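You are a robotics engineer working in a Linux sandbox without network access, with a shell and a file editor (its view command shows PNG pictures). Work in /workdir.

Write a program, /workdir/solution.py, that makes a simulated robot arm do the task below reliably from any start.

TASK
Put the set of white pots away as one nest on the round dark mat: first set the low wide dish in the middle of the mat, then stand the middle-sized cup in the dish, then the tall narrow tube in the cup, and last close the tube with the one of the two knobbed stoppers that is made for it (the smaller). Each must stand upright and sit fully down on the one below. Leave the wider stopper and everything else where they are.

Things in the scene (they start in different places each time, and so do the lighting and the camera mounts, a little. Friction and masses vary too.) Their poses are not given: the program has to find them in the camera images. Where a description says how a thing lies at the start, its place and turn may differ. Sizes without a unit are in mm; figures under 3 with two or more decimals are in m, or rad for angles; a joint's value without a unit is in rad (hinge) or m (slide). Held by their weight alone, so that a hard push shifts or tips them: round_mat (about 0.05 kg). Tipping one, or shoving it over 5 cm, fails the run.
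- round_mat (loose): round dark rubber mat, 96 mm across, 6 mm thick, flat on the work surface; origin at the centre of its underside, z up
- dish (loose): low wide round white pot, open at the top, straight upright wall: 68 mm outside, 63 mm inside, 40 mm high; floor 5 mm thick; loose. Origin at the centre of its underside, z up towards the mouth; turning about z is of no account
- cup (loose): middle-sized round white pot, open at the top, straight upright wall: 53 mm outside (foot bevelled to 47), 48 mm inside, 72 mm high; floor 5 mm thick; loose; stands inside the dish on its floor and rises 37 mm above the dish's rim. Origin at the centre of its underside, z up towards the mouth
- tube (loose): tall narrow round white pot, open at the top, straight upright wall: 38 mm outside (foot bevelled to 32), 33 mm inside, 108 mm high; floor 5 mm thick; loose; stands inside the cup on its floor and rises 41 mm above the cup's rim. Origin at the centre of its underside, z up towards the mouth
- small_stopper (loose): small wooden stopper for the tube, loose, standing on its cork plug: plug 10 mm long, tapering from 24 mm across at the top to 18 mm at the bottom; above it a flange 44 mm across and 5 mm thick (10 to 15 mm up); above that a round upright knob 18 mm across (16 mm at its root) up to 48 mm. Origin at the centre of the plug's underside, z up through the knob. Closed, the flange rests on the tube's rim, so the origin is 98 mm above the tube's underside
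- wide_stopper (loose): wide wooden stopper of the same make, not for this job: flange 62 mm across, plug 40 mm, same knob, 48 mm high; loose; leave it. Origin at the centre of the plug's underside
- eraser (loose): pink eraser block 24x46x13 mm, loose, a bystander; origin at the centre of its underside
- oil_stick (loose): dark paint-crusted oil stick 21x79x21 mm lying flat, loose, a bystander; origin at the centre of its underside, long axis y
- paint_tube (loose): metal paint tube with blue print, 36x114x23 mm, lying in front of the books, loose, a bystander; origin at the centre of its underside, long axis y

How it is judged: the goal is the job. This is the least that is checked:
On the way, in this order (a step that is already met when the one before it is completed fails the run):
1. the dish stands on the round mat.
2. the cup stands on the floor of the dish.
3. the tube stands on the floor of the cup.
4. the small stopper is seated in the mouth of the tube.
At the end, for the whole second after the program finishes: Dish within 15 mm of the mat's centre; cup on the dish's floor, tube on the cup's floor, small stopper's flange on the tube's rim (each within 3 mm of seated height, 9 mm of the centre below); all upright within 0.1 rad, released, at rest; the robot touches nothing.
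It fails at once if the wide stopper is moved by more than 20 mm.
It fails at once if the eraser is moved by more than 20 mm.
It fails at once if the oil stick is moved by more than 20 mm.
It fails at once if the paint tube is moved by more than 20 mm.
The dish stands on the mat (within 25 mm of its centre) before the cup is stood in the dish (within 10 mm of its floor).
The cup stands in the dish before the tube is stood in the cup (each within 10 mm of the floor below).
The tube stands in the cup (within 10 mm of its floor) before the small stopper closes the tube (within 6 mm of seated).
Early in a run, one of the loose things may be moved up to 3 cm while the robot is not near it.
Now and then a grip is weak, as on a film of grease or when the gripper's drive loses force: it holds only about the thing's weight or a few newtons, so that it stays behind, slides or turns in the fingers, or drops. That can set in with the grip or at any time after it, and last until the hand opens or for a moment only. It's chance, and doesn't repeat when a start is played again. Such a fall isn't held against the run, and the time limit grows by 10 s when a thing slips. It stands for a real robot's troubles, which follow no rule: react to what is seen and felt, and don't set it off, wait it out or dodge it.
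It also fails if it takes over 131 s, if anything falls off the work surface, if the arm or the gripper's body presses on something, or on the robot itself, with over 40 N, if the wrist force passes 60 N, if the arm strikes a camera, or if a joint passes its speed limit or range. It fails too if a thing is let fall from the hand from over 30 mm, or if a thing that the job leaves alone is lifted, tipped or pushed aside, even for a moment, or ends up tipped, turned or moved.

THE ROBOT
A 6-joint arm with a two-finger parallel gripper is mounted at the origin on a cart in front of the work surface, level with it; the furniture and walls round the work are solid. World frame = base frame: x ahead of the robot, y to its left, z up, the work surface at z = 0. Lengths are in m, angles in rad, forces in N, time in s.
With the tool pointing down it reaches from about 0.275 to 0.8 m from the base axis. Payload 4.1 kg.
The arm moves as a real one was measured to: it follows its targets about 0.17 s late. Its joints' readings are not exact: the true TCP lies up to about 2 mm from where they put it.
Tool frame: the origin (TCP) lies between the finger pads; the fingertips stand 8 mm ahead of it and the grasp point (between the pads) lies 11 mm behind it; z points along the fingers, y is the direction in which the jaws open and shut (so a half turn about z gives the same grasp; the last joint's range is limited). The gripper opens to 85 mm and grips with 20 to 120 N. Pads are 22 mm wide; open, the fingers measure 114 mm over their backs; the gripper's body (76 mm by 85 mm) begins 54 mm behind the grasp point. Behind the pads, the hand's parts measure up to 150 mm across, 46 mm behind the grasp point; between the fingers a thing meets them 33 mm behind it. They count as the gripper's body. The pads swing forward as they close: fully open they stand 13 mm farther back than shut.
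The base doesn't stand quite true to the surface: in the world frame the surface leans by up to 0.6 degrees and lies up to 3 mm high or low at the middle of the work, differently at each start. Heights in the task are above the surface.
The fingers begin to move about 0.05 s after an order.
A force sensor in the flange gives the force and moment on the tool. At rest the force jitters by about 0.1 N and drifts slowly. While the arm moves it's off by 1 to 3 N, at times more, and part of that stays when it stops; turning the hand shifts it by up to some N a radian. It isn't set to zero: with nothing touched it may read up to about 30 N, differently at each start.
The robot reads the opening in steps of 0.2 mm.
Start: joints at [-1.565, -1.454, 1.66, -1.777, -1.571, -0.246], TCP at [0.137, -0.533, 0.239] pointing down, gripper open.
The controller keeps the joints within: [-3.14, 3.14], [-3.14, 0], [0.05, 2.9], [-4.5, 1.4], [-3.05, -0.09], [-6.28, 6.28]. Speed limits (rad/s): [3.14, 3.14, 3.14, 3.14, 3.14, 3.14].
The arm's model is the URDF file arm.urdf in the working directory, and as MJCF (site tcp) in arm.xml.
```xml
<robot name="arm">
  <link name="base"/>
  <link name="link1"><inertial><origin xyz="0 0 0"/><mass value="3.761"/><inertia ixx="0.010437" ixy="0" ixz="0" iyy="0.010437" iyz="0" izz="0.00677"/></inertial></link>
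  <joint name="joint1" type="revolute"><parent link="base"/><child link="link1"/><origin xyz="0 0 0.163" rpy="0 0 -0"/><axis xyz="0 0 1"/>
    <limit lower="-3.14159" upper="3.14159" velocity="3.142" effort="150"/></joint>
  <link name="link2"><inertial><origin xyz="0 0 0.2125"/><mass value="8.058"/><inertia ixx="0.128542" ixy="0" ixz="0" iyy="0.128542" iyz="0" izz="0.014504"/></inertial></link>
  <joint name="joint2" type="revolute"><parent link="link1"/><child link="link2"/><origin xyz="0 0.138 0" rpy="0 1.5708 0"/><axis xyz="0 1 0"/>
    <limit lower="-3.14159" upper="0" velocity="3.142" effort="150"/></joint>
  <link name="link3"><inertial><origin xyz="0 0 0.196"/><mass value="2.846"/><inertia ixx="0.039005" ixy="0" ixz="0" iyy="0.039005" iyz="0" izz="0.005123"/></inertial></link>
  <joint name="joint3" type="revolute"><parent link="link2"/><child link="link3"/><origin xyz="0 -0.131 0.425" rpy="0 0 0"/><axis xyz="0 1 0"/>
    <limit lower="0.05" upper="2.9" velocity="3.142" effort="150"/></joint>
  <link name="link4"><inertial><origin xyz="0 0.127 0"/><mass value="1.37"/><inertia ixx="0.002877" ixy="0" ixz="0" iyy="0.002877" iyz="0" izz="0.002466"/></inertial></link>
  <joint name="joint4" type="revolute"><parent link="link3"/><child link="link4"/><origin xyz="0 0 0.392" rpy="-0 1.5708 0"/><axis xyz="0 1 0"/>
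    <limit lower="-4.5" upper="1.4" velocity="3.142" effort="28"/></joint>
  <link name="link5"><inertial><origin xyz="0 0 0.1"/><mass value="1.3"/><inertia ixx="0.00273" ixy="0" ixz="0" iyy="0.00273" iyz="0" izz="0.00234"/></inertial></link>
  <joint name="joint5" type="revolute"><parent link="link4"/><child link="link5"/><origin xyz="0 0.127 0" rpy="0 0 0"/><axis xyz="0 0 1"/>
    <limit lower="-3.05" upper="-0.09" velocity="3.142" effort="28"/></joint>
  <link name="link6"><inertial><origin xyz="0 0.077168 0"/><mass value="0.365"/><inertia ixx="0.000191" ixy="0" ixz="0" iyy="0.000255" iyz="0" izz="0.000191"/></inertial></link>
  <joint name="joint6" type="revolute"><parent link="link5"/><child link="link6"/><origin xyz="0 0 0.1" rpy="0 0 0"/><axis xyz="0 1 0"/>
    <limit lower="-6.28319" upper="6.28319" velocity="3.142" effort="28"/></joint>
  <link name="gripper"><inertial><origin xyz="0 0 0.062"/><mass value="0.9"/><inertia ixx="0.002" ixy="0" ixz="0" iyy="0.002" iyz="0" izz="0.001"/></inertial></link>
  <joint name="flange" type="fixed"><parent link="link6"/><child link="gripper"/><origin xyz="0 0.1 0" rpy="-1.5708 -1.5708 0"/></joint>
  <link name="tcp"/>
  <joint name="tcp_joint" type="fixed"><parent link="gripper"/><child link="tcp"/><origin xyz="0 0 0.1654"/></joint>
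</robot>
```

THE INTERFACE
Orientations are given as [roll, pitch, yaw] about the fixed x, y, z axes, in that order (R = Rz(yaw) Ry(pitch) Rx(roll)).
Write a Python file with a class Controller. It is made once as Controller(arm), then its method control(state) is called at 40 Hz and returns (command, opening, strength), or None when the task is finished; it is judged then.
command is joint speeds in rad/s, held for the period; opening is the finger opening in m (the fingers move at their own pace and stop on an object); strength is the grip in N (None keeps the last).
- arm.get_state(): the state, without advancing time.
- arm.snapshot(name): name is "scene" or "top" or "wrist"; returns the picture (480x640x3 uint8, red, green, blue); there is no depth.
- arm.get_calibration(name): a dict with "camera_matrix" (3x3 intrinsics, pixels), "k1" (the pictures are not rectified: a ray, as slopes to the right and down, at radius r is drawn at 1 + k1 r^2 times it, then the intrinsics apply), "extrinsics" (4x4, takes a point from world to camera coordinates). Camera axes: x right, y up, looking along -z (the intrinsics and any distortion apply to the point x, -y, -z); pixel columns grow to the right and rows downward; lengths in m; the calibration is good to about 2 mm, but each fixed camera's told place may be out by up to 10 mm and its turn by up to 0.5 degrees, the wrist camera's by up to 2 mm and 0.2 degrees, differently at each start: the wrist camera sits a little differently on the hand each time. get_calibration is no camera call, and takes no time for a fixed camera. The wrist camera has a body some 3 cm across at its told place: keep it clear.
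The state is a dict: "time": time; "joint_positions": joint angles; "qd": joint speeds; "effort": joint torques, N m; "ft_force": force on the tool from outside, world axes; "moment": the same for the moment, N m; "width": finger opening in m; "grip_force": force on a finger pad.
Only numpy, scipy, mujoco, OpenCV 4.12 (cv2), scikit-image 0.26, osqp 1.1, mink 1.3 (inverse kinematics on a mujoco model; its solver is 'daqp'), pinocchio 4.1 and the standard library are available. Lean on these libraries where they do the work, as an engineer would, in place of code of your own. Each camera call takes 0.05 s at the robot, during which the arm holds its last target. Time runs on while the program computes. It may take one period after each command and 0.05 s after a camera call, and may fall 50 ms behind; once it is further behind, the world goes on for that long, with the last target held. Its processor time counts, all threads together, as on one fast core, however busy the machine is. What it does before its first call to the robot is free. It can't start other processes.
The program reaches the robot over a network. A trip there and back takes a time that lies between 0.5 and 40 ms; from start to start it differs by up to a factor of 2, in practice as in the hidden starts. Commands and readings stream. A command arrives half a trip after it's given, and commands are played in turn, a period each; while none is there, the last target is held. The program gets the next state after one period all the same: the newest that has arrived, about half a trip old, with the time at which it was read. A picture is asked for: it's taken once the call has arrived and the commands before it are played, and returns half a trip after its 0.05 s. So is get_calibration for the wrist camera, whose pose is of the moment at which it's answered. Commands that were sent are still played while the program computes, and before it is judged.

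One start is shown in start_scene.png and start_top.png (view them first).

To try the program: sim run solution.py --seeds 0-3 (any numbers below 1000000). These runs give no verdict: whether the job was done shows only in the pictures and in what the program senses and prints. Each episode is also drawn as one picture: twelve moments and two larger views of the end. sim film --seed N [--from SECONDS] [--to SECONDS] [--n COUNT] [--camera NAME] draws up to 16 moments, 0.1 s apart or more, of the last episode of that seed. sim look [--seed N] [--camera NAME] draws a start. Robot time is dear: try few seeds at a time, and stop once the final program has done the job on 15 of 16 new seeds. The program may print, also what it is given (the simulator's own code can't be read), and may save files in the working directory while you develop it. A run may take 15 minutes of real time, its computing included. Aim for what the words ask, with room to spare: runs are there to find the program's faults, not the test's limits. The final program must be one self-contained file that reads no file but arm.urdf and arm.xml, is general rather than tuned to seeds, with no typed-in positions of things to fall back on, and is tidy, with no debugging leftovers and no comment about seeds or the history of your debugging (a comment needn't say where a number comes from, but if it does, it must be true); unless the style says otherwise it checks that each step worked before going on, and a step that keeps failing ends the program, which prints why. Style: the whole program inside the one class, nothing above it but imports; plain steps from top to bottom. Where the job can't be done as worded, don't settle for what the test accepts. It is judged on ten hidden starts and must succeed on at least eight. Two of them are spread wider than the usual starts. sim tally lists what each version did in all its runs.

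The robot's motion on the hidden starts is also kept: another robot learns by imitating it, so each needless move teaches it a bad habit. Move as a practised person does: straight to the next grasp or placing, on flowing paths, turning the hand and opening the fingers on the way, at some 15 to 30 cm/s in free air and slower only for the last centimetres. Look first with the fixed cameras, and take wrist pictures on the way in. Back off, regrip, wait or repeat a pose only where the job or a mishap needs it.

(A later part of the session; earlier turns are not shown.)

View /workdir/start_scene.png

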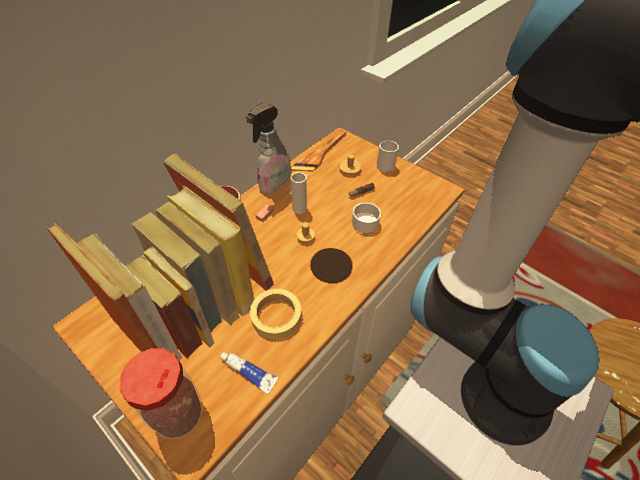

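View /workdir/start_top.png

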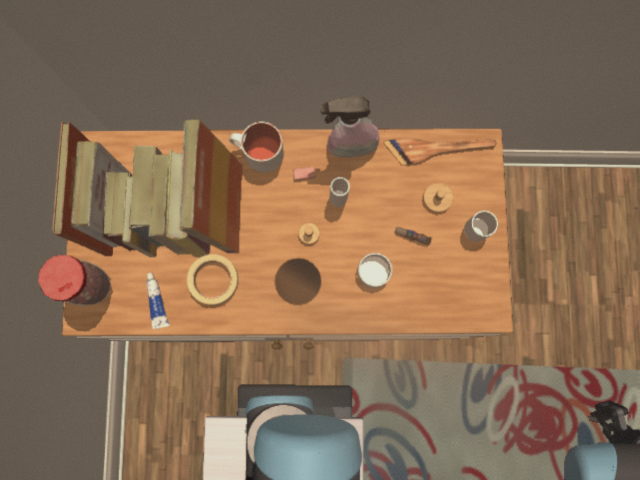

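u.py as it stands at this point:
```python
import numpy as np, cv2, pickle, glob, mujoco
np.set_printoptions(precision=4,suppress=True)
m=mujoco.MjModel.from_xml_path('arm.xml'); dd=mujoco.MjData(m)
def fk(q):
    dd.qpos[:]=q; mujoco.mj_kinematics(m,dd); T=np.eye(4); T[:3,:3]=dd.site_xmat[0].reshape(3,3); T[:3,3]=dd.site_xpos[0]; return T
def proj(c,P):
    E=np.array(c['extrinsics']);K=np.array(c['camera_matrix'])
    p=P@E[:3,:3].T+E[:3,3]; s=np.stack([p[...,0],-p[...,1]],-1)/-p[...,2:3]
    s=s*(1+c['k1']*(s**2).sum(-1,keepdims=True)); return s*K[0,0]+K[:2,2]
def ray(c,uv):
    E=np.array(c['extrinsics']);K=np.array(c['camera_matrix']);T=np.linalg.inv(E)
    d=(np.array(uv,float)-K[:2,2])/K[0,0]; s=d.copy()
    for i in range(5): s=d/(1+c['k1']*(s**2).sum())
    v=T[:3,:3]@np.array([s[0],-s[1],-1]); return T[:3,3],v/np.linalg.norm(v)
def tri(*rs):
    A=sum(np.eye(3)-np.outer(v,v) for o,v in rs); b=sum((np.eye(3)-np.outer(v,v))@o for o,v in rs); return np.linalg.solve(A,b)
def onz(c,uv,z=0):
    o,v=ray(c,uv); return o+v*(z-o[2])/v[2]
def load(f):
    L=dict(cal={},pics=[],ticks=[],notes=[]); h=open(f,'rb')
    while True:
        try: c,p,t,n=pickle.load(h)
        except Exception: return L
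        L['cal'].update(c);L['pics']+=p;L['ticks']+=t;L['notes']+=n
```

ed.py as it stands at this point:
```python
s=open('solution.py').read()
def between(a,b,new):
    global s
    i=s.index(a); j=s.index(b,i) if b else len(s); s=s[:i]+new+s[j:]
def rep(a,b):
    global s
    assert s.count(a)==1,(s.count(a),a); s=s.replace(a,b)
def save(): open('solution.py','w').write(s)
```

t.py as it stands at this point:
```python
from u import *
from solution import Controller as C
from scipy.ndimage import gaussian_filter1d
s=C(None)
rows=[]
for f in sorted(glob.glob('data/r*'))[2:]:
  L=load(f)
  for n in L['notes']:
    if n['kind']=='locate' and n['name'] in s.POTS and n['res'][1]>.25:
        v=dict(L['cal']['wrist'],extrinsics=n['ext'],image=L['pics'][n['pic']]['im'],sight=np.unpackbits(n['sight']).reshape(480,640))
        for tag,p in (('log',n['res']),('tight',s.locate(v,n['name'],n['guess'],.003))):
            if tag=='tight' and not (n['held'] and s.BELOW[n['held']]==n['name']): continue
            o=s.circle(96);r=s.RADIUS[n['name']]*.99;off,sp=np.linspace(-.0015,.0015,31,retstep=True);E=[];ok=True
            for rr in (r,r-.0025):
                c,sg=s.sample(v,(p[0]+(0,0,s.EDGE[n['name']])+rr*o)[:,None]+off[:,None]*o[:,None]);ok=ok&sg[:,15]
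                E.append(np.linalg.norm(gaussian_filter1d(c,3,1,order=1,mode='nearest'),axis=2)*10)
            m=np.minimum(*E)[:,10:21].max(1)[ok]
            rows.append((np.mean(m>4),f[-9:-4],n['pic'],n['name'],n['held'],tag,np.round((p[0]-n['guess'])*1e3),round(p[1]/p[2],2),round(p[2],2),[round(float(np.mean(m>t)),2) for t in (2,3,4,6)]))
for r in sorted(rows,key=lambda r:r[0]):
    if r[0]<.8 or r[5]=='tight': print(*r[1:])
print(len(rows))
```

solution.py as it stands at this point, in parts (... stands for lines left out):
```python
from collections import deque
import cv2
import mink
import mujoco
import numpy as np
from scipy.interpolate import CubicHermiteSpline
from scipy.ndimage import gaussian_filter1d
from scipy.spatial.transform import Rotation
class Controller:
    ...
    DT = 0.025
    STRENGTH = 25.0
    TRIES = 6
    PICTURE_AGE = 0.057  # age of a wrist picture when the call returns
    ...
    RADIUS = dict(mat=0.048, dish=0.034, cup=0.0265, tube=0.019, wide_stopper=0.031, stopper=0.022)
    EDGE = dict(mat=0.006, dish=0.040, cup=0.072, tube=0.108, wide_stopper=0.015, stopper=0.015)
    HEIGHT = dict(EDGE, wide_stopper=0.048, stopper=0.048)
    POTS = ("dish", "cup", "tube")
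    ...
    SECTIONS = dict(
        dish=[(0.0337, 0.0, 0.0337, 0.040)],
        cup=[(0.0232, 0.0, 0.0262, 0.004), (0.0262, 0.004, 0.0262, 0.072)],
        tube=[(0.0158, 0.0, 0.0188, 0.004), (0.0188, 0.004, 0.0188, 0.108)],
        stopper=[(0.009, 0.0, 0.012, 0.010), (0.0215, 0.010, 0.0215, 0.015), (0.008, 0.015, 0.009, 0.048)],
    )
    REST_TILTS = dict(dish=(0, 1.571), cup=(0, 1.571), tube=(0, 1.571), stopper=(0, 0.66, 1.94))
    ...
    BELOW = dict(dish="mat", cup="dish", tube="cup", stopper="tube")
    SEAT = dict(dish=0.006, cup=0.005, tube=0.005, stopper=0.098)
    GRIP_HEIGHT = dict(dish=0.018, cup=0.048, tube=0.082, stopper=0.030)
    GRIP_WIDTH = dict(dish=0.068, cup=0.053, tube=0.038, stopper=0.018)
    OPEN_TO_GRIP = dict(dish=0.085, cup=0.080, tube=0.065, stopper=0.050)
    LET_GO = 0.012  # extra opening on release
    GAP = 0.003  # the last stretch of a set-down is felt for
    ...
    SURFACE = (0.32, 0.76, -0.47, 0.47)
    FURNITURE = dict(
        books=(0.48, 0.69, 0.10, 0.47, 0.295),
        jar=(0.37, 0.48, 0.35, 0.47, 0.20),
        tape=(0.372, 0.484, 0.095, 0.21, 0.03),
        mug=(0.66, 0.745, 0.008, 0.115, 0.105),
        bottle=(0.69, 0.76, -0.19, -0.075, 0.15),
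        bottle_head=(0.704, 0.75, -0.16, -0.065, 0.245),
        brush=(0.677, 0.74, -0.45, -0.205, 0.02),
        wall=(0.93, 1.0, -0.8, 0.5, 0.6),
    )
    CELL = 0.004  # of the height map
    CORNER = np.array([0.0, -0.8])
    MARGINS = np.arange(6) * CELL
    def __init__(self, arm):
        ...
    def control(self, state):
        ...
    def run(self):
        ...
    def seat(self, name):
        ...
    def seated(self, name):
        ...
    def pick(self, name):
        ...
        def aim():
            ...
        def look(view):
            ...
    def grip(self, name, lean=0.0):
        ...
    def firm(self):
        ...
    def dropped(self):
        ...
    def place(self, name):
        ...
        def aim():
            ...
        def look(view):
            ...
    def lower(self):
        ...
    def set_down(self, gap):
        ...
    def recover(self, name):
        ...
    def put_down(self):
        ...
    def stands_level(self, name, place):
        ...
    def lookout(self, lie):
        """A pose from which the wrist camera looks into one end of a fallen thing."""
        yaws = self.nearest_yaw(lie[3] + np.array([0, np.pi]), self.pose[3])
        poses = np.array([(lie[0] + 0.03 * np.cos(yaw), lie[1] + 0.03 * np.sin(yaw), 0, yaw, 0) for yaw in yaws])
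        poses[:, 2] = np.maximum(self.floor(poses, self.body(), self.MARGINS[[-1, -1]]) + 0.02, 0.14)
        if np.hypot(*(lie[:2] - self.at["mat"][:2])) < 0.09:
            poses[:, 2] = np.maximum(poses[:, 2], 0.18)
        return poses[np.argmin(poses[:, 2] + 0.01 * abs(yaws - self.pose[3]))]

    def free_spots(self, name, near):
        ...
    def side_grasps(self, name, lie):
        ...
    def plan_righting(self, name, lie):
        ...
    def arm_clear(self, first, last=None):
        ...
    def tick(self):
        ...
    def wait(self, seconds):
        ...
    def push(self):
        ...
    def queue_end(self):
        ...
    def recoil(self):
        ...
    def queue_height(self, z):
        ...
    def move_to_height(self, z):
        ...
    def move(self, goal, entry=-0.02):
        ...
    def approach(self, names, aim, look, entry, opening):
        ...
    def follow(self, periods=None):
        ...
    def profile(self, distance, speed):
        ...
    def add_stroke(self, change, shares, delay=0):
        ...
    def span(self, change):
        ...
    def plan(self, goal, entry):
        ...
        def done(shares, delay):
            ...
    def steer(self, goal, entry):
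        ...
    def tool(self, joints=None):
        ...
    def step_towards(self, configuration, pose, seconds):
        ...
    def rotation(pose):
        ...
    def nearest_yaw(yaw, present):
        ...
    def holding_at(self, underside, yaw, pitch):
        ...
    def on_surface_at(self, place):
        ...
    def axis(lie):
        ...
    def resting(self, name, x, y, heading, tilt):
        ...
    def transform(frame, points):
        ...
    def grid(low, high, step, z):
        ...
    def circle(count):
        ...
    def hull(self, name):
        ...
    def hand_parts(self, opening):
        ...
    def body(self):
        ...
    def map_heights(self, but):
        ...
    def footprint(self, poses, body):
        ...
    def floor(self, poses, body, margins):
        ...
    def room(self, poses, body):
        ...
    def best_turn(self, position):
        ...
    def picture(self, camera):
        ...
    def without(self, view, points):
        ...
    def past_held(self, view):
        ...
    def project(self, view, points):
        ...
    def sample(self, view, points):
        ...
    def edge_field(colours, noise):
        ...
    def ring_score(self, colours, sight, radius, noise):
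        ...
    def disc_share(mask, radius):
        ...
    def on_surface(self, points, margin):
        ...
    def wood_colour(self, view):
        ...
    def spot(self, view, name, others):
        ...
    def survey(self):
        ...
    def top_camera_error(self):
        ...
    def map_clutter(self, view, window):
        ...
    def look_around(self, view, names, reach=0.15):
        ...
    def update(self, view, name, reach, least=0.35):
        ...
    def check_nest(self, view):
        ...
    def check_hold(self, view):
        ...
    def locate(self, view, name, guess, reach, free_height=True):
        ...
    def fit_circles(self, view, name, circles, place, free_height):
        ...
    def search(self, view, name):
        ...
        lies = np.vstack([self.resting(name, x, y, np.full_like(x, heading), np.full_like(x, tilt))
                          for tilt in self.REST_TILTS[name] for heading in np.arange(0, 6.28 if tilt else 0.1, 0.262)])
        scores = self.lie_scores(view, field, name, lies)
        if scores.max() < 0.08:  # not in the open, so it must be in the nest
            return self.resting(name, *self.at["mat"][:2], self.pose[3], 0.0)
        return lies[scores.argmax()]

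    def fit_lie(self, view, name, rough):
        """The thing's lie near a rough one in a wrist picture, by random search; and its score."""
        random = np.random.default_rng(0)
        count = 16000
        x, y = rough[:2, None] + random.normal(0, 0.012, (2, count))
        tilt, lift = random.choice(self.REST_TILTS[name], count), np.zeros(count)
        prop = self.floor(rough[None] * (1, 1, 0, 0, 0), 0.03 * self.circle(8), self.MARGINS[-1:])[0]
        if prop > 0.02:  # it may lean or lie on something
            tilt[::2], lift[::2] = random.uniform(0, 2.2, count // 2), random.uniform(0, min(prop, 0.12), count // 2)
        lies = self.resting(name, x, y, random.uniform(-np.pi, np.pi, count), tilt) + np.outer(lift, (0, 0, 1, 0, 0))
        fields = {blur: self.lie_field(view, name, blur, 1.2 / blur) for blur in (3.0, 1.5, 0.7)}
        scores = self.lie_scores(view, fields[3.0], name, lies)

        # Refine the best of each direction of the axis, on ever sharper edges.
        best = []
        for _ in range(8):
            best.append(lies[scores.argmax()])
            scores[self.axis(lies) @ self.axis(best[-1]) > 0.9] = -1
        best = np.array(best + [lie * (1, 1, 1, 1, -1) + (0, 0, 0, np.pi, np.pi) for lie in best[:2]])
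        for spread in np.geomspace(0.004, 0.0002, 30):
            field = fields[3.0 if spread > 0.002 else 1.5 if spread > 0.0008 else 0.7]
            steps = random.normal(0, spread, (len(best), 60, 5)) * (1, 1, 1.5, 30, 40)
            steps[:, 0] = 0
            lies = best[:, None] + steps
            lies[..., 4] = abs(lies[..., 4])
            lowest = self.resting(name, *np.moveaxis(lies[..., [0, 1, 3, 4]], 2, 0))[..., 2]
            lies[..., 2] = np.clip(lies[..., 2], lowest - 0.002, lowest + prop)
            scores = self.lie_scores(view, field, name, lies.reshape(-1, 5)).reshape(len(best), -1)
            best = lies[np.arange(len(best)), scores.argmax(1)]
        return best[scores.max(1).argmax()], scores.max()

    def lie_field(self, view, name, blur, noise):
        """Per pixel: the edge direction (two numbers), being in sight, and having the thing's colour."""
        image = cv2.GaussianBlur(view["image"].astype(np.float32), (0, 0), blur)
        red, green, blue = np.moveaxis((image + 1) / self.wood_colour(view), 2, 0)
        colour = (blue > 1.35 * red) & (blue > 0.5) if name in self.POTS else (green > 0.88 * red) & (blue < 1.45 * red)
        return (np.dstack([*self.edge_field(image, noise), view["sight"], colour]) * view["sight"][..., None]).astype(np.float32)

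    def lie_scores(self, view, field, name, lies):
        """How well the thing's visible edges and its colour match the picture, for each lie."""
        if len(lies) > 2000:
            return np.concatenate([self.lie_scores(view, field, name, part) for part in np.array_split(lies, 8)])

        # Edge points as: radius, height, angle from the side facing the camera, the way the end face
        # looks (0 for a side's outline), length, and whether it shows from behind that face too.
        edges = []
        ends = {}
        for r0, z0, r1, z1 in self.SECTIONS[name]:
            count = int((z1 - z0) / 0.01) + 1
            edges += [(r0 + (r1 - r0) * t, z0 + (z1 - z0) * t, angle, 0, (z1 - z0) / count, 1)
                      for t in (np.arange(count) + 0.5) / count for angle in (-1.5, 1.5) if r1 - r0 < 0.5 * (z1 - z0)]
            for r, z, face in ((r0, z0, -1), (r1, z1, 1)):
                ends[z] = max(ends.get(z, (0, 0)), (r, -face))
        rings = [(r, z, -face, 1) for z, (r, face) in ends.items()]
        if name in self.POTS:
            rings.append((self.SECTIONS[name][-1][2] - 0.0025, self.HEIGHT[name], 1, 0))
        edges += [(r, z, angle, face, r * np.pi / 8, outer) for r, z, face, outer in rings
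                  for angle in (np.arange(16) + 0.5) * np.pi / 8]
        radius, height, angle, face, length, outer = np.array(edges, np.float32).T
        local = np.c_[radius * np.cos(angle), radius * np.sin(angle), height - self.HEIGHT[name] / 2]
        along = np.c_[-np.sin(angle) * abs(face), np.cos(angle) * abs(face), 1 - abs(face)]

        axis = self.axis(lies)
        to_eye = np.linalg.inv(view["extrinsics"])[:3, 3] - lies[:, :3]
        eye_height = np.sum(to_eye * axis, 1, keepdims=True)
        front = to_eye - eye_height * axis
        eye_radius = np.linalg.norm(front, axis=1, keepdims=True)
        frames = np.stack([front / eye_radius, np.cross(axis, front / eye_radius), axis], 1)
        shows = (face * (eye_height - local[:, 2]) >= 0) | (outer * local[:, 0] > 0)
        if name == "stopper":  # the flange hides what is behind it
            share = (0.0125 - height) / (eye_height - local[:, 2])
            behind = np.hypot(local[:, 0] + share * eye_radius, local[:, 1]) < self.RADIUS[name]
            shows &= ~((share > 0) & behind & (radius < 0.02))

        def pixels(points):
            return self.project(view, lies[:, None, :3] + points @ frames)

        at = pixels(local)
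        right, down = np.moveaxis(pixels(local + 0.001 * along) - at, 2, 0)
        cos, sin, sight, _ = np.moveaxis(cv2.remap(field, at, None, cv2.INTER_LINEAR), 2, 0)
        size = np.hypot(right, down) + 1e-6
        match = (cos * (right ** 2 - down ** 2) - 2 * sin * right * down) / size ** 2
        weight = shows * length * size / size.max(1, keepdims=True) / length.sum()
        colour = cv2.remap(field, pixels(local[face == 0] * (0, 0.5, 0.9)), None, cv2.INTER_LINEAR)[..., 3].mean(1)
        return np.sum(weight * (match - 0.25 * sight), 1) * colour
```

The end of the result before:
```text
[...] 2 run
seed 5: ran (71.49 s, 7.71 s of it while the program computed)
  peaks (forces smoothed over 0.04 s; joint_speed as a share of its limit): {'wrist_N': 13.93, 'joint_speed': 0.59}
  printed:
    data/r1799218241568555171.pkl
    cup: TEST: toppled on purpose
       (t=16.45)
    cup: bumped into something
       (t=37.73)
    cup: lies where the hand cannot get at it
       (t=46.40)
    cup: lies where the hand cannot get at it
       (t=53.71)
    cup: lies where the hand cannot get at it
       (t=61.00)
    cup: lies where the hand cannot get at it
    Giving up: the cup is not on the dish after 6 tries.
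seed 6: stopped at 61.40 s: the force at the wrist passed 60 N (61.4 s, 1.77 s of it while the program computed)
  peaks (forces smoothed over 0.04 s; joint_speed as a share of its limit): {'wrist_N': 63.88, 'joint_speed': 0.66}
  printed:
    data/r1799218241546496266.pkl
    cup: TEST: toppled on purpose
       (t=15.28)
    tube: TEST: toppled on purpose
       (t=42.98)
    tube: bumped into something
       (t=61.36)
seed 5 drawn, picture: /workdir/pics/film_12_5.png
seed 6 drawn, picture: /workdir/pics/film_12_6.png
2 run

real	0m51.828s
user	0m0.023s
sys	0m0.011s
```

```bash
cd /workdir; cat > lie.py <<'E'
from u import *
import sys,time
from solution import Controller as C
def restore(L,n):
    s=C(None); s.__dict__.update(n['world']); v=dict(n['view']); v['image']=L['pics'][v['pic']]['im']; v['sight']=np.unpackbits(v['sight']).reshape(480,640)
    s.first_view=dict(L['cal']['top'],image=L['pics'][0]['im'],sight=np.ones((480,640),np.uint8)); s.map_heights([n['name']])
    s.nest=['mat']+list(s.BELOW)[:list(s.BELOW).index(n['name'])]
    if 'q' in n: s.target.update(n['q'])
    return s,v
def draw(s,v,name,lie,half,lab):
    c=np.clip(s.project(v,lie[:3]).astype(int),half,(640-half,480-half));k=240/half
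    im=cv2.resize(v['image'][c[1]-half:c[1]+half,c[0]-half:c[0]+half,::-1],(480,480),interpolation=cv2.INTER_CUBIC)
    for r,z in np.reshape(s.SECTIONS[name],(-1,2)):
        for u in s.project(v,lie[:3]-(r*s.circle(20)+(0,0,z-s.HEIGHT[name]/2))@s.rotation(lie).T): cv2.circle(im,np.rint((u-c+half+.5)*k).astype(int),1,(0,255,0) if z>.03 else (255,0,0),-1)
    cv2.putText(im,lab,(3,16),0,.55,(255,255,255)); return im
if __name__=='__main__':
  ims=[]
  for f in sys.argv[1:]:
    L=load(f)
    for n in L['notes']:
        if n['kind']=='fit':
            s,v=restore(L,n);t=time.time(); lie,sc=s.fit_lie(v,n['name'],n['rough']); print(n['name'],n['rough'],lie,sc,round(time.time()-t,2))
            ims.append(draw(s,v,n['name'],lie,130 if n['name']!='stopper' else 80,f"{n['t']:.0f} {n['name']} {sc:.2f} tilt {lie[4]:.2f}"))
        if n['kind']=='right': print('   ',n['res'])
  ims+=[ims[0]*0]*(-len(ims)%4)
  cv2.imwrite('b.png',np.vstack([np.hstack(ims[i:i+4]) for i in range(0,len(ims),4)]))
E
python lie.py data/r1799218241568555171.pkl data/r1799218241546496266.pkl; sim film --seed 6 --from 22 --to 36 --n 16
```

View /workdir/b.png

View /workdir/pics/film_10_3.png

View /workdir/pics/film_12_6.png

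```text
cup [ 0.432  -0.016   0.0251  4.716   1.571 ] [ 0.4297 -0.0168  0.0315  4.9023  1.6145] 0.30234006 0.52
    (array([ 0.4325, -0.0315,  0.0308, -1.3809,  0.5236]), array([ 0.408 , -0.008 , -0.0012]), np.float64(-1.3808819398467587), True)
cup [ 0.48   -0.36    0.0338  0.      0.    ] [ 0.4858 -0.3621  0.0328  0.4796  3.1246] 0.35238597 0.55
    (None, None, None, False)
cup [ 0.48   -0.36    0.0338  0.      0.    ] [ 0.4856 -0.362   0.0322  0.5375  3.1204] 0.35045037 0.53
    (None, None, None, False)
cup [ 0.48   -0.36    0.0338  0.      0.    ] [ 0.4857 -0.362   0.0324  0.6092  3.1223] 0.3538493 0.54
    (None, None, None, False)
cup [ 0.48   -0.36    0.0338  0.      0.    ] [ 0.4857 -0.3622  0.0325  0.427   3.1221] 0.35187787 0.54
    (None, None, None, False)
cup [ 0.484  -0.164   0.0308  1.31    1.571 ] [ 0.4876 -0.1647  0.0362  4.4681  1.6154] 0.2818997 0.56
    (array([ 0.484 , -0.1792,  0.0356,  1.3265, -0.7854]), array([ 0.48  , -0.2   ,  0.0039]), np.float64(1.3264664692119332), True)
tube [ 0.416  -0.248   0.0229  0.786   1.571 ] [ 0.4149 -0.2505  0.0233  0.8585  1.5226] 0.2755737 0.64
    (array([ 0.4352, -0.227 ,  0.0248, -2.2831, -0.6545]), array([ 0.408 , -0.248 ,  0.0042]), np.float64(-2.2831034130899837), True)
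picture: /workdir/pics/part_0_6.png
```

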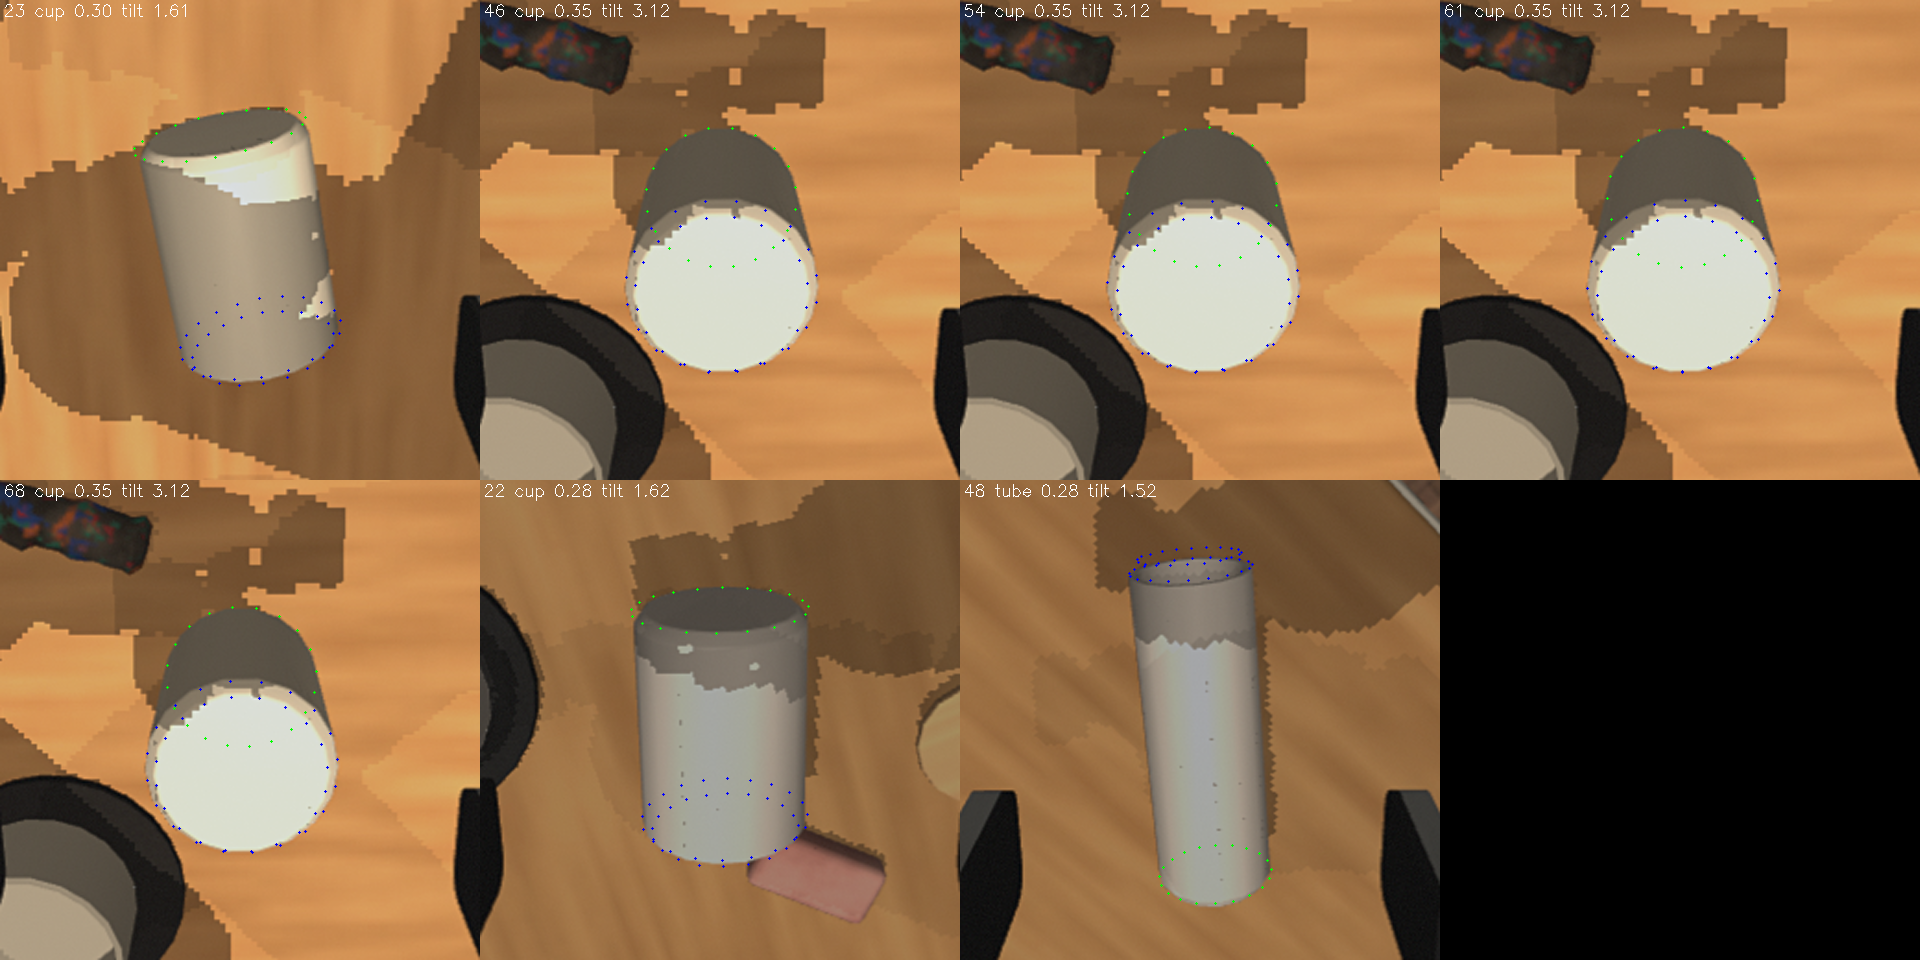

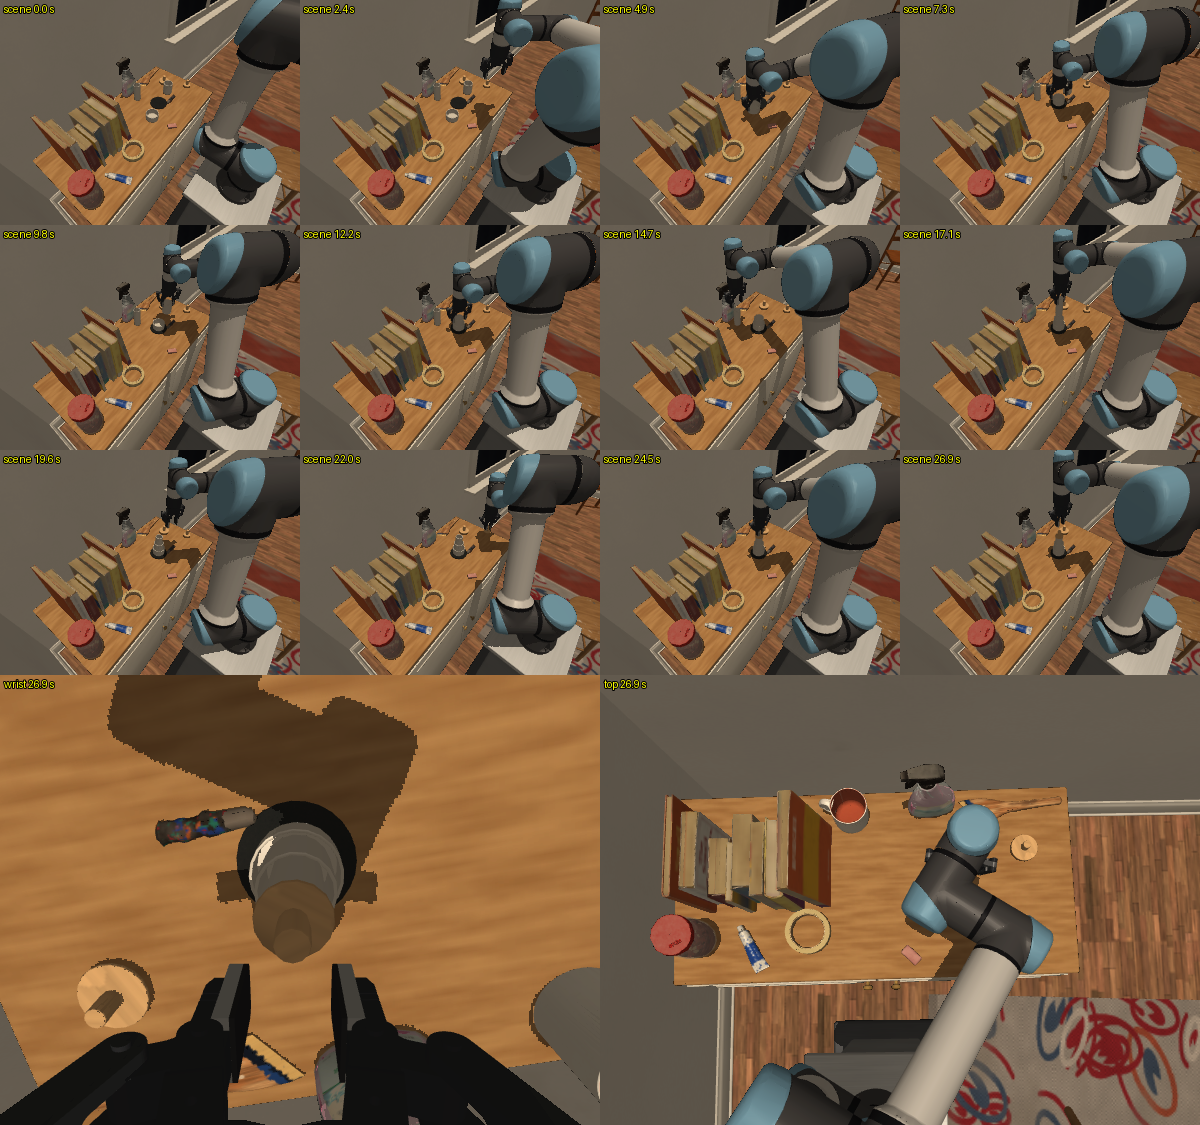

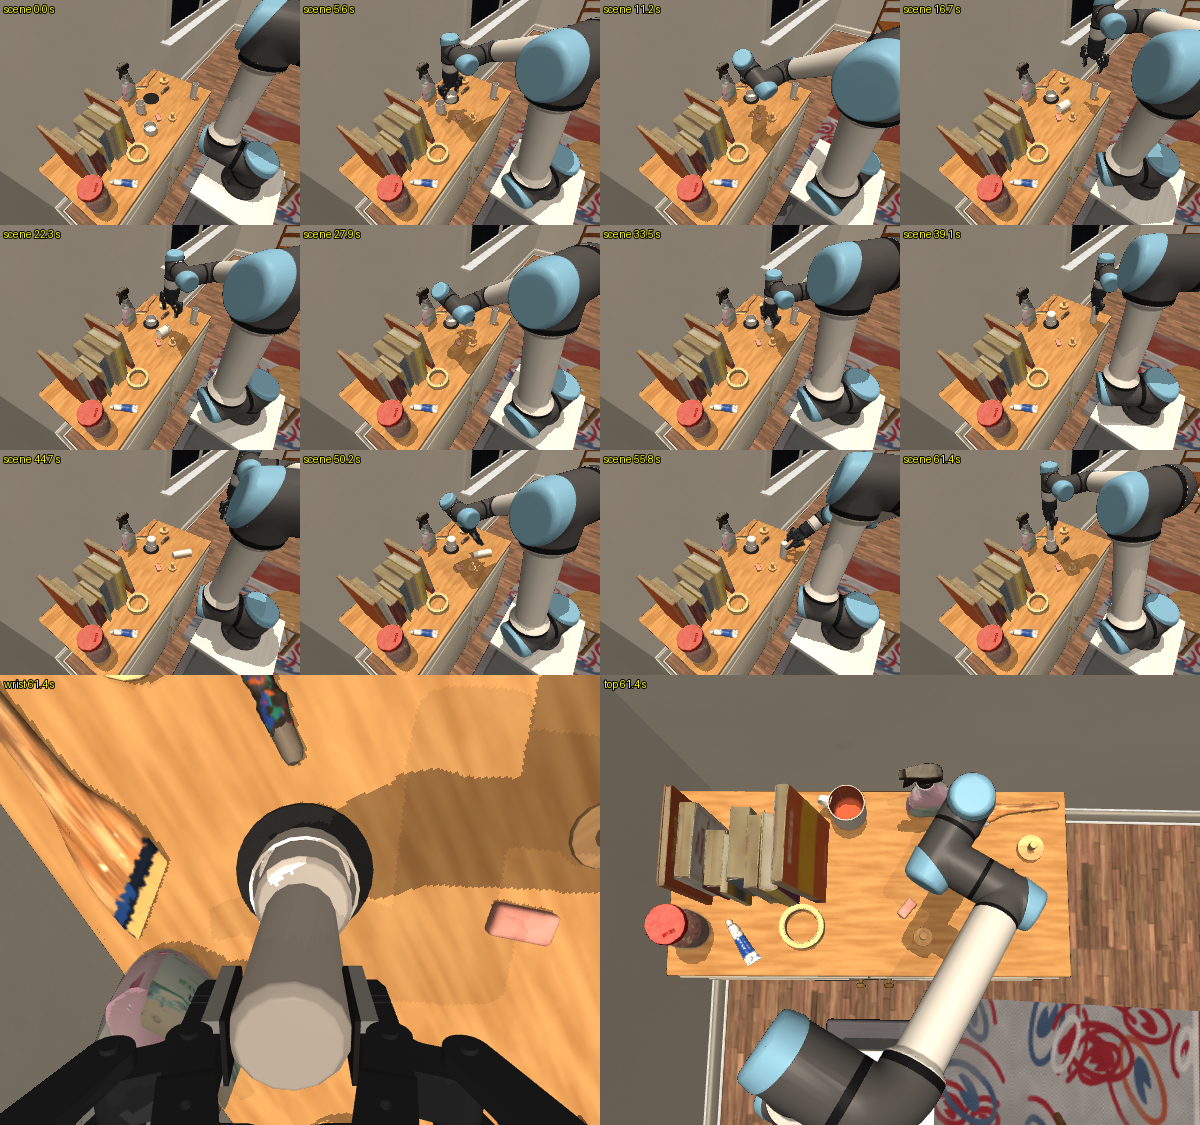

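```bash
cd /workdir; python - <<'E'
from ed import *
between("    def fit_lie(","    def lie_scores(",'''    def fit_lie(self, view, name, rough):
        """The thing's lie near a rough one in a wrist picture, and its score."""
        fields = {blur: self.lie_field(view, name, blur, 1.2 / blur) for blur in (3.0, 1.5, 0.8)}
        lie, score = self.climb(view, fields, name, rough, 0.0)
        middle = np.array([rough, lie]) * (1, 1, 0, 0, 0)
        around = np.vstack([share * self.HEIGHT[name] * self.circle(12) for share in (0.2, 0.45)])
        prop = self.heights[-1][self.footprint(middle, around)[:2]].max()
        if prop > 0:
            propped, propped_score = self.climb(view, fields, name, rough, min(prop + 0.005, 0.13))
            if propped_score > 1.2 * score:
                return propped, propped_score
        return lie, score

    def climb(self, view, fields, name, rough, prop):
        """Random search for the best lie: at rest on the surface, or leaning on things `prop` high."""
        random = np.random.default_rng(0)
        count = 40000 if prop else 10000
        x, y = rough[:2, None] + random.normal(0, 0.015 if prop else 0.01, (2, count))
        tilt = random.uniform(0, 2.2, count) if prop else random.choice(self.REST_TILTS[name], count)
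        lies = self.resting(name, x, y, random.uniform(-np.pi, np.pi, count), tilt)
        lies[:, 2] += prop * random.random(count) ** 2
        scores = self.lie_scores(view, fields[3.0], name, lies)

        # Take the best for each direction of the axis, and refine them on ever sharper edges.
        best = []
        for _ in range(10):
            best.append(lies[scores.argmax()])
            scores[self.axis(lies) @ self.axis(best[-1]) > 0.95] = -1
        best = np.array(best)
        for blur, spreads in ((3.0, (0.004, 0.0015)), (1.5, (0.002, 0.0005)), (0.8, (0.001, 0.00015))):
            for spread in np.geomspace(*spreads, 12):
                steps = random.normal(0, spread, (len(best), 60, 5)) * (1, 1, 1, 25, 30 * (prop > 0))
                sight_line = best[:, :3] - np.linalg.inv(view["extrinsics"])[:3, 3]
                steps[..., :3] += random.normal(0, 8 * spread, (len(best), 60, 1)) * sight_line[:, None]
                steps[:, 0] = 0
                lies = best[:, None] + steps
                lies[..., 4] = abs(lies[..., 4])
                lowest = self.resting(name, *np.moveaxis(lies[..., [0, 1, 3, 4]], 2, 0))[..., 2]
                scores = self.lie_scores(view, fields[blur], name, lies.reshape(-1, 5)).reshape(len(best), -1)
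                scores[(lies[..., 2] < lowest - 0.003) | (lies[..., 2] > lowest + prop + 0.003)] = -1
                best = lies[np.arange(len(best)), scores.argmax(1)]
            best = best[np.argsort(-scores.max(1))]
            if name in self.POTS:  # a pot looks much the same end for end
                best[-1] = best[0] * (1, 1, 1, 1, -1) + (0, 0, 0, np.pi, np.pi)
        return best[0], scores.max()

    def lie_field(self, view, name, blur, noise):
        """Per pixel: the edge direction (two numbers), being in sight, and having the thing's colour."""
        image = cv2.GaussianBlur(view["image"].astype(np.float32), (0, 0), blur)
        red, green, blue = np.moveaxis((image + 1) / self.wood_colour(view), 2, 0)
        colour = (blue > 1.35 * red) & (blue > 0.5) if name in self.POTS else (green > 0.88 * red) & (blue < 1.45 * red)
        strength = np.sum(cv2.Scharr(image, -1, 0, 1) ** 2 + cv2.Scharr(image, -1, 1, 0) ** 2, 2) + 1
        crest = strength / cv2.dilate(strength, np.ones((2 * round(1.3 * blur + 0.6) + 1,) * 2))
        cos, sin = self.edge_field(image, noise)
        return (np.dstack([crest * cos, crest * sin, view["sight"], colour]) * view["sight"][..., None]).astype(np.float32)

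''')
between("        # Edge points as:","        local = np.c_",'''        # Edge points as: radius, height, angle from the side facing the camera,
        # the way the end face looks (0 for the outline of a side) and length.
        edges, ends = [], {}
        for r0, z0, r1, z1 in self.SECTIONS[name]:
            count = int((z1 - z0) / 0.01) + 1
            edges += [(r0 + (r1 - r0) * t, z0 + (z1 - z0) * t, angle, 0, (z1 - z0) / count)
                      for t in (np.arange(count) + 0.5) / count for angle in (-1.5, 1.5) if r1 - r0 < 0.5 * (z1 - z0)]
            for r, z, face in ((r0, z0, -1), (r1, z1, 1)):
                if r >= ends.get(z, (0, 0))[0]:
                    ends[z] = r, face
        edges += [(r, z, angle, face, r * np.pi / 12) for z, (r, face) in ends.items()
                  for angle in (np.arange(24) + 0.5) * np.pi / 12]
        radius, height, angle, face, length = np.array(edges).T
''')
rep("| (outer * local[:, 0] > 0)\n","| (local[:, 0] > 0)\n")
rep('''            shows &= ~((share > 0) & behind & (radius < 0.02))
''','''            shows &= ~((share > 0) & behind & (radius < 0.02))
        elif name != "dish":  # of a bevel's two edges, the upper one only shows as an outline
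            bevel_shows = 0.8 * np.cos(angle) * eye_radius > 0.6 * (eye_height - local[:, 2]) + 0.8 * radius
            shows = np.where(height == 0, bevel_shows | (eye_height < local[:, 2]), shows)
            shows = np.where((face < 0) & (height > 0), bevel_shows != (local[:, 0] > 0), shows)
''')
rep("match - 0.25 * sight","match - 0.15 * sight")
rep("lie[0] + 0.03 * np.cos(yaw), lie[1] + 0.03 * np.sin(yaw)","lie[0] + 0.045 * np.cos(yaw), lie[1] + 0.045 * np.sin(yaw)")
save()
E
cat > t.py <<'E'
from lie import *
for f in sys.argv[1:]:
    L=load(f)
    for n in L['notes']:
        if n['kind']=='fit' and n['name']!='stopper' and n['rough'][4]>1:
            s,v=restore(L,n);name=n['name']
            F={b:s.lie_field(v,name,b,1.2/b) for b in (3.,1.5,.8)}
            for bh in (.003,.004,.005,.006):
                a,b=C.SECTIONS[name]; s.SECTIONS=dict(C.SECTIONS,**{name:[(a[0],0,a[2],bh),(b[0],bh,b[2],b[3])]})
                lie,sc=s.climb(v,F,name,n['rough'],0.)
                from scipy.optimize import differential_evolution as de
                o=[]
                for fl in (0,np.pi):
                    c=s.resting(name,lie[0],lie[1],lie[3]+fl,1.571);w=np.array([.006,.006,.003,.05,1e-6])
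                    o.append(-de(lambda x:-s.lie_scores(v,F[.8],name,x.T),list(zip(c-w,c+w)),vectorized=True,updating='deferred',popsize=30,maxiter=60,polish=False,seed=0).fun)
                print(name,bh,lie,round(sc,3),np.round(o,3))
E
python t.py data/r1799218241568555171.pkl data/r1799218241546496266.pkl; python lie.py data/r1799218241568555171.pkl data/r1799218241546496266.pkl
```

View /workdir/b.png

```text
cup 0.003 [ 0.4299 -0.0156  0.0251  1.7357  1.571 ] 0.24 [0.24  0.164]
cup 0.004 [ 0.4299 -0.0157  0.0254  1.7358  1.571 ] 0.241 [0.241 0.161]
cup 0.005 [ 0.4299 -0.0157  0.0254  1.7353  1.571 ] 0.242 [0.242 0.152]
cup 0.006 [ 0.4299 -0.0157  0.0254  1.7372  1.571 ] 0.242 [0.243 0.146]
cup 0.003 [ 0.488  -0.1634  0.0301  1.3181  1.571 ] 0.266 [0.266 0.184]
cup 0.004 [ 0.4879 -0.1635  0.0301  1.3165  1.571 ] 0.265 [0.265 0.184]
cup 0.005 [ 0.488  -0.1634  0.0301  1.3183  1.571 ] 0.264 [0.263 0.187]
cup 0.006 [ 0.4879 -0.1634  0.0302  1.3169  1.571 ] 0.263 [0.263 0.186]
tube 0.003 [ 0.4182 -0.2468  0.0217 -2.2836  1.571 ] 0.335 [0.335 0.262]
tube 0.004 [ 0.4182 -0.2468  0.0219 -2.2826  1.571 ] 0.34 [0.341 0.266]
tube 0.005 [ 0.4182 -0.2468  0.022  -2.2839  1.571 ] 0.34 [0.34  0.267]
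tube 0.006 [ 0.4182 -0.2468  0.0218 -2.2844  1.571 ] 0.333 [0.334 0.253]
cup [ 0.432  -0.016   0.0251  4.716   1.571 ] [ 0.4299 -0.0157  0.0254  1.7358  1.571 ] 0.24074480813522386 0.67
    (array([ 0.4325, -0.0315,  0.0308, -1.3809,  0.5236]), array([ 0.408 , -0.008 , -0.0012]), np.float64(-1.3808819398467587), True)
cup [ 0.48   -0.36    0.0338  0.      0.    ] [ 0.486  -0.3623  0.0334  5.8159  3.1416] 0.22370657296588012 0.67
    (None, None, None, False)
cup [ 0.48   -0.36    0.0338  0.      0.    ] [ 0.4861 -0.3623  0.0335  5.7911  3.1416] 0.22317269442339244 0.69
    (None, None, None, False)
cup [ 0.48   -0.36    0.0338  0.      0.    ] [ 0.4862 -0.3623  0.0338  5.6162  3.1416] 0.22342833102045115 0.69
    (None, None, None, False)
cup [ 0.48   -0.36    0.0338  0.      0.    ] [ 0.4861 -0.3623  0.0336  5.6801  3.1416] 0.22470434478305018 0.71
    (None, None, None, False)
cup [ 0.484  -0.164   0.0308  1.31    1.571 ] [ 0.4879 -0.1635  0.0301  1.3165  1.571 ] 0.2646405424711917 0.77
    (array([ 0.484 , -0.1792,  0.0356,  1.3265, -0.7854]), array([ 0.48  , -0.2   ,  0.0039]), np.float64(1.3264664692119332), True)
tube [ 0.416  -0.248   0.0229  0.786   1.571 ] [ 0.4182 -0.2468  0.0219 -2.2826  1.571 ] 0.3403593256334544 0.74
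    (array([ 0.4352, -0.227 ,  0.0248, -2.2831, -0.6545]), array([ 0.408 , -0.248 ,  0.0042]), np.float64(-2.2831034130899837), True)
```

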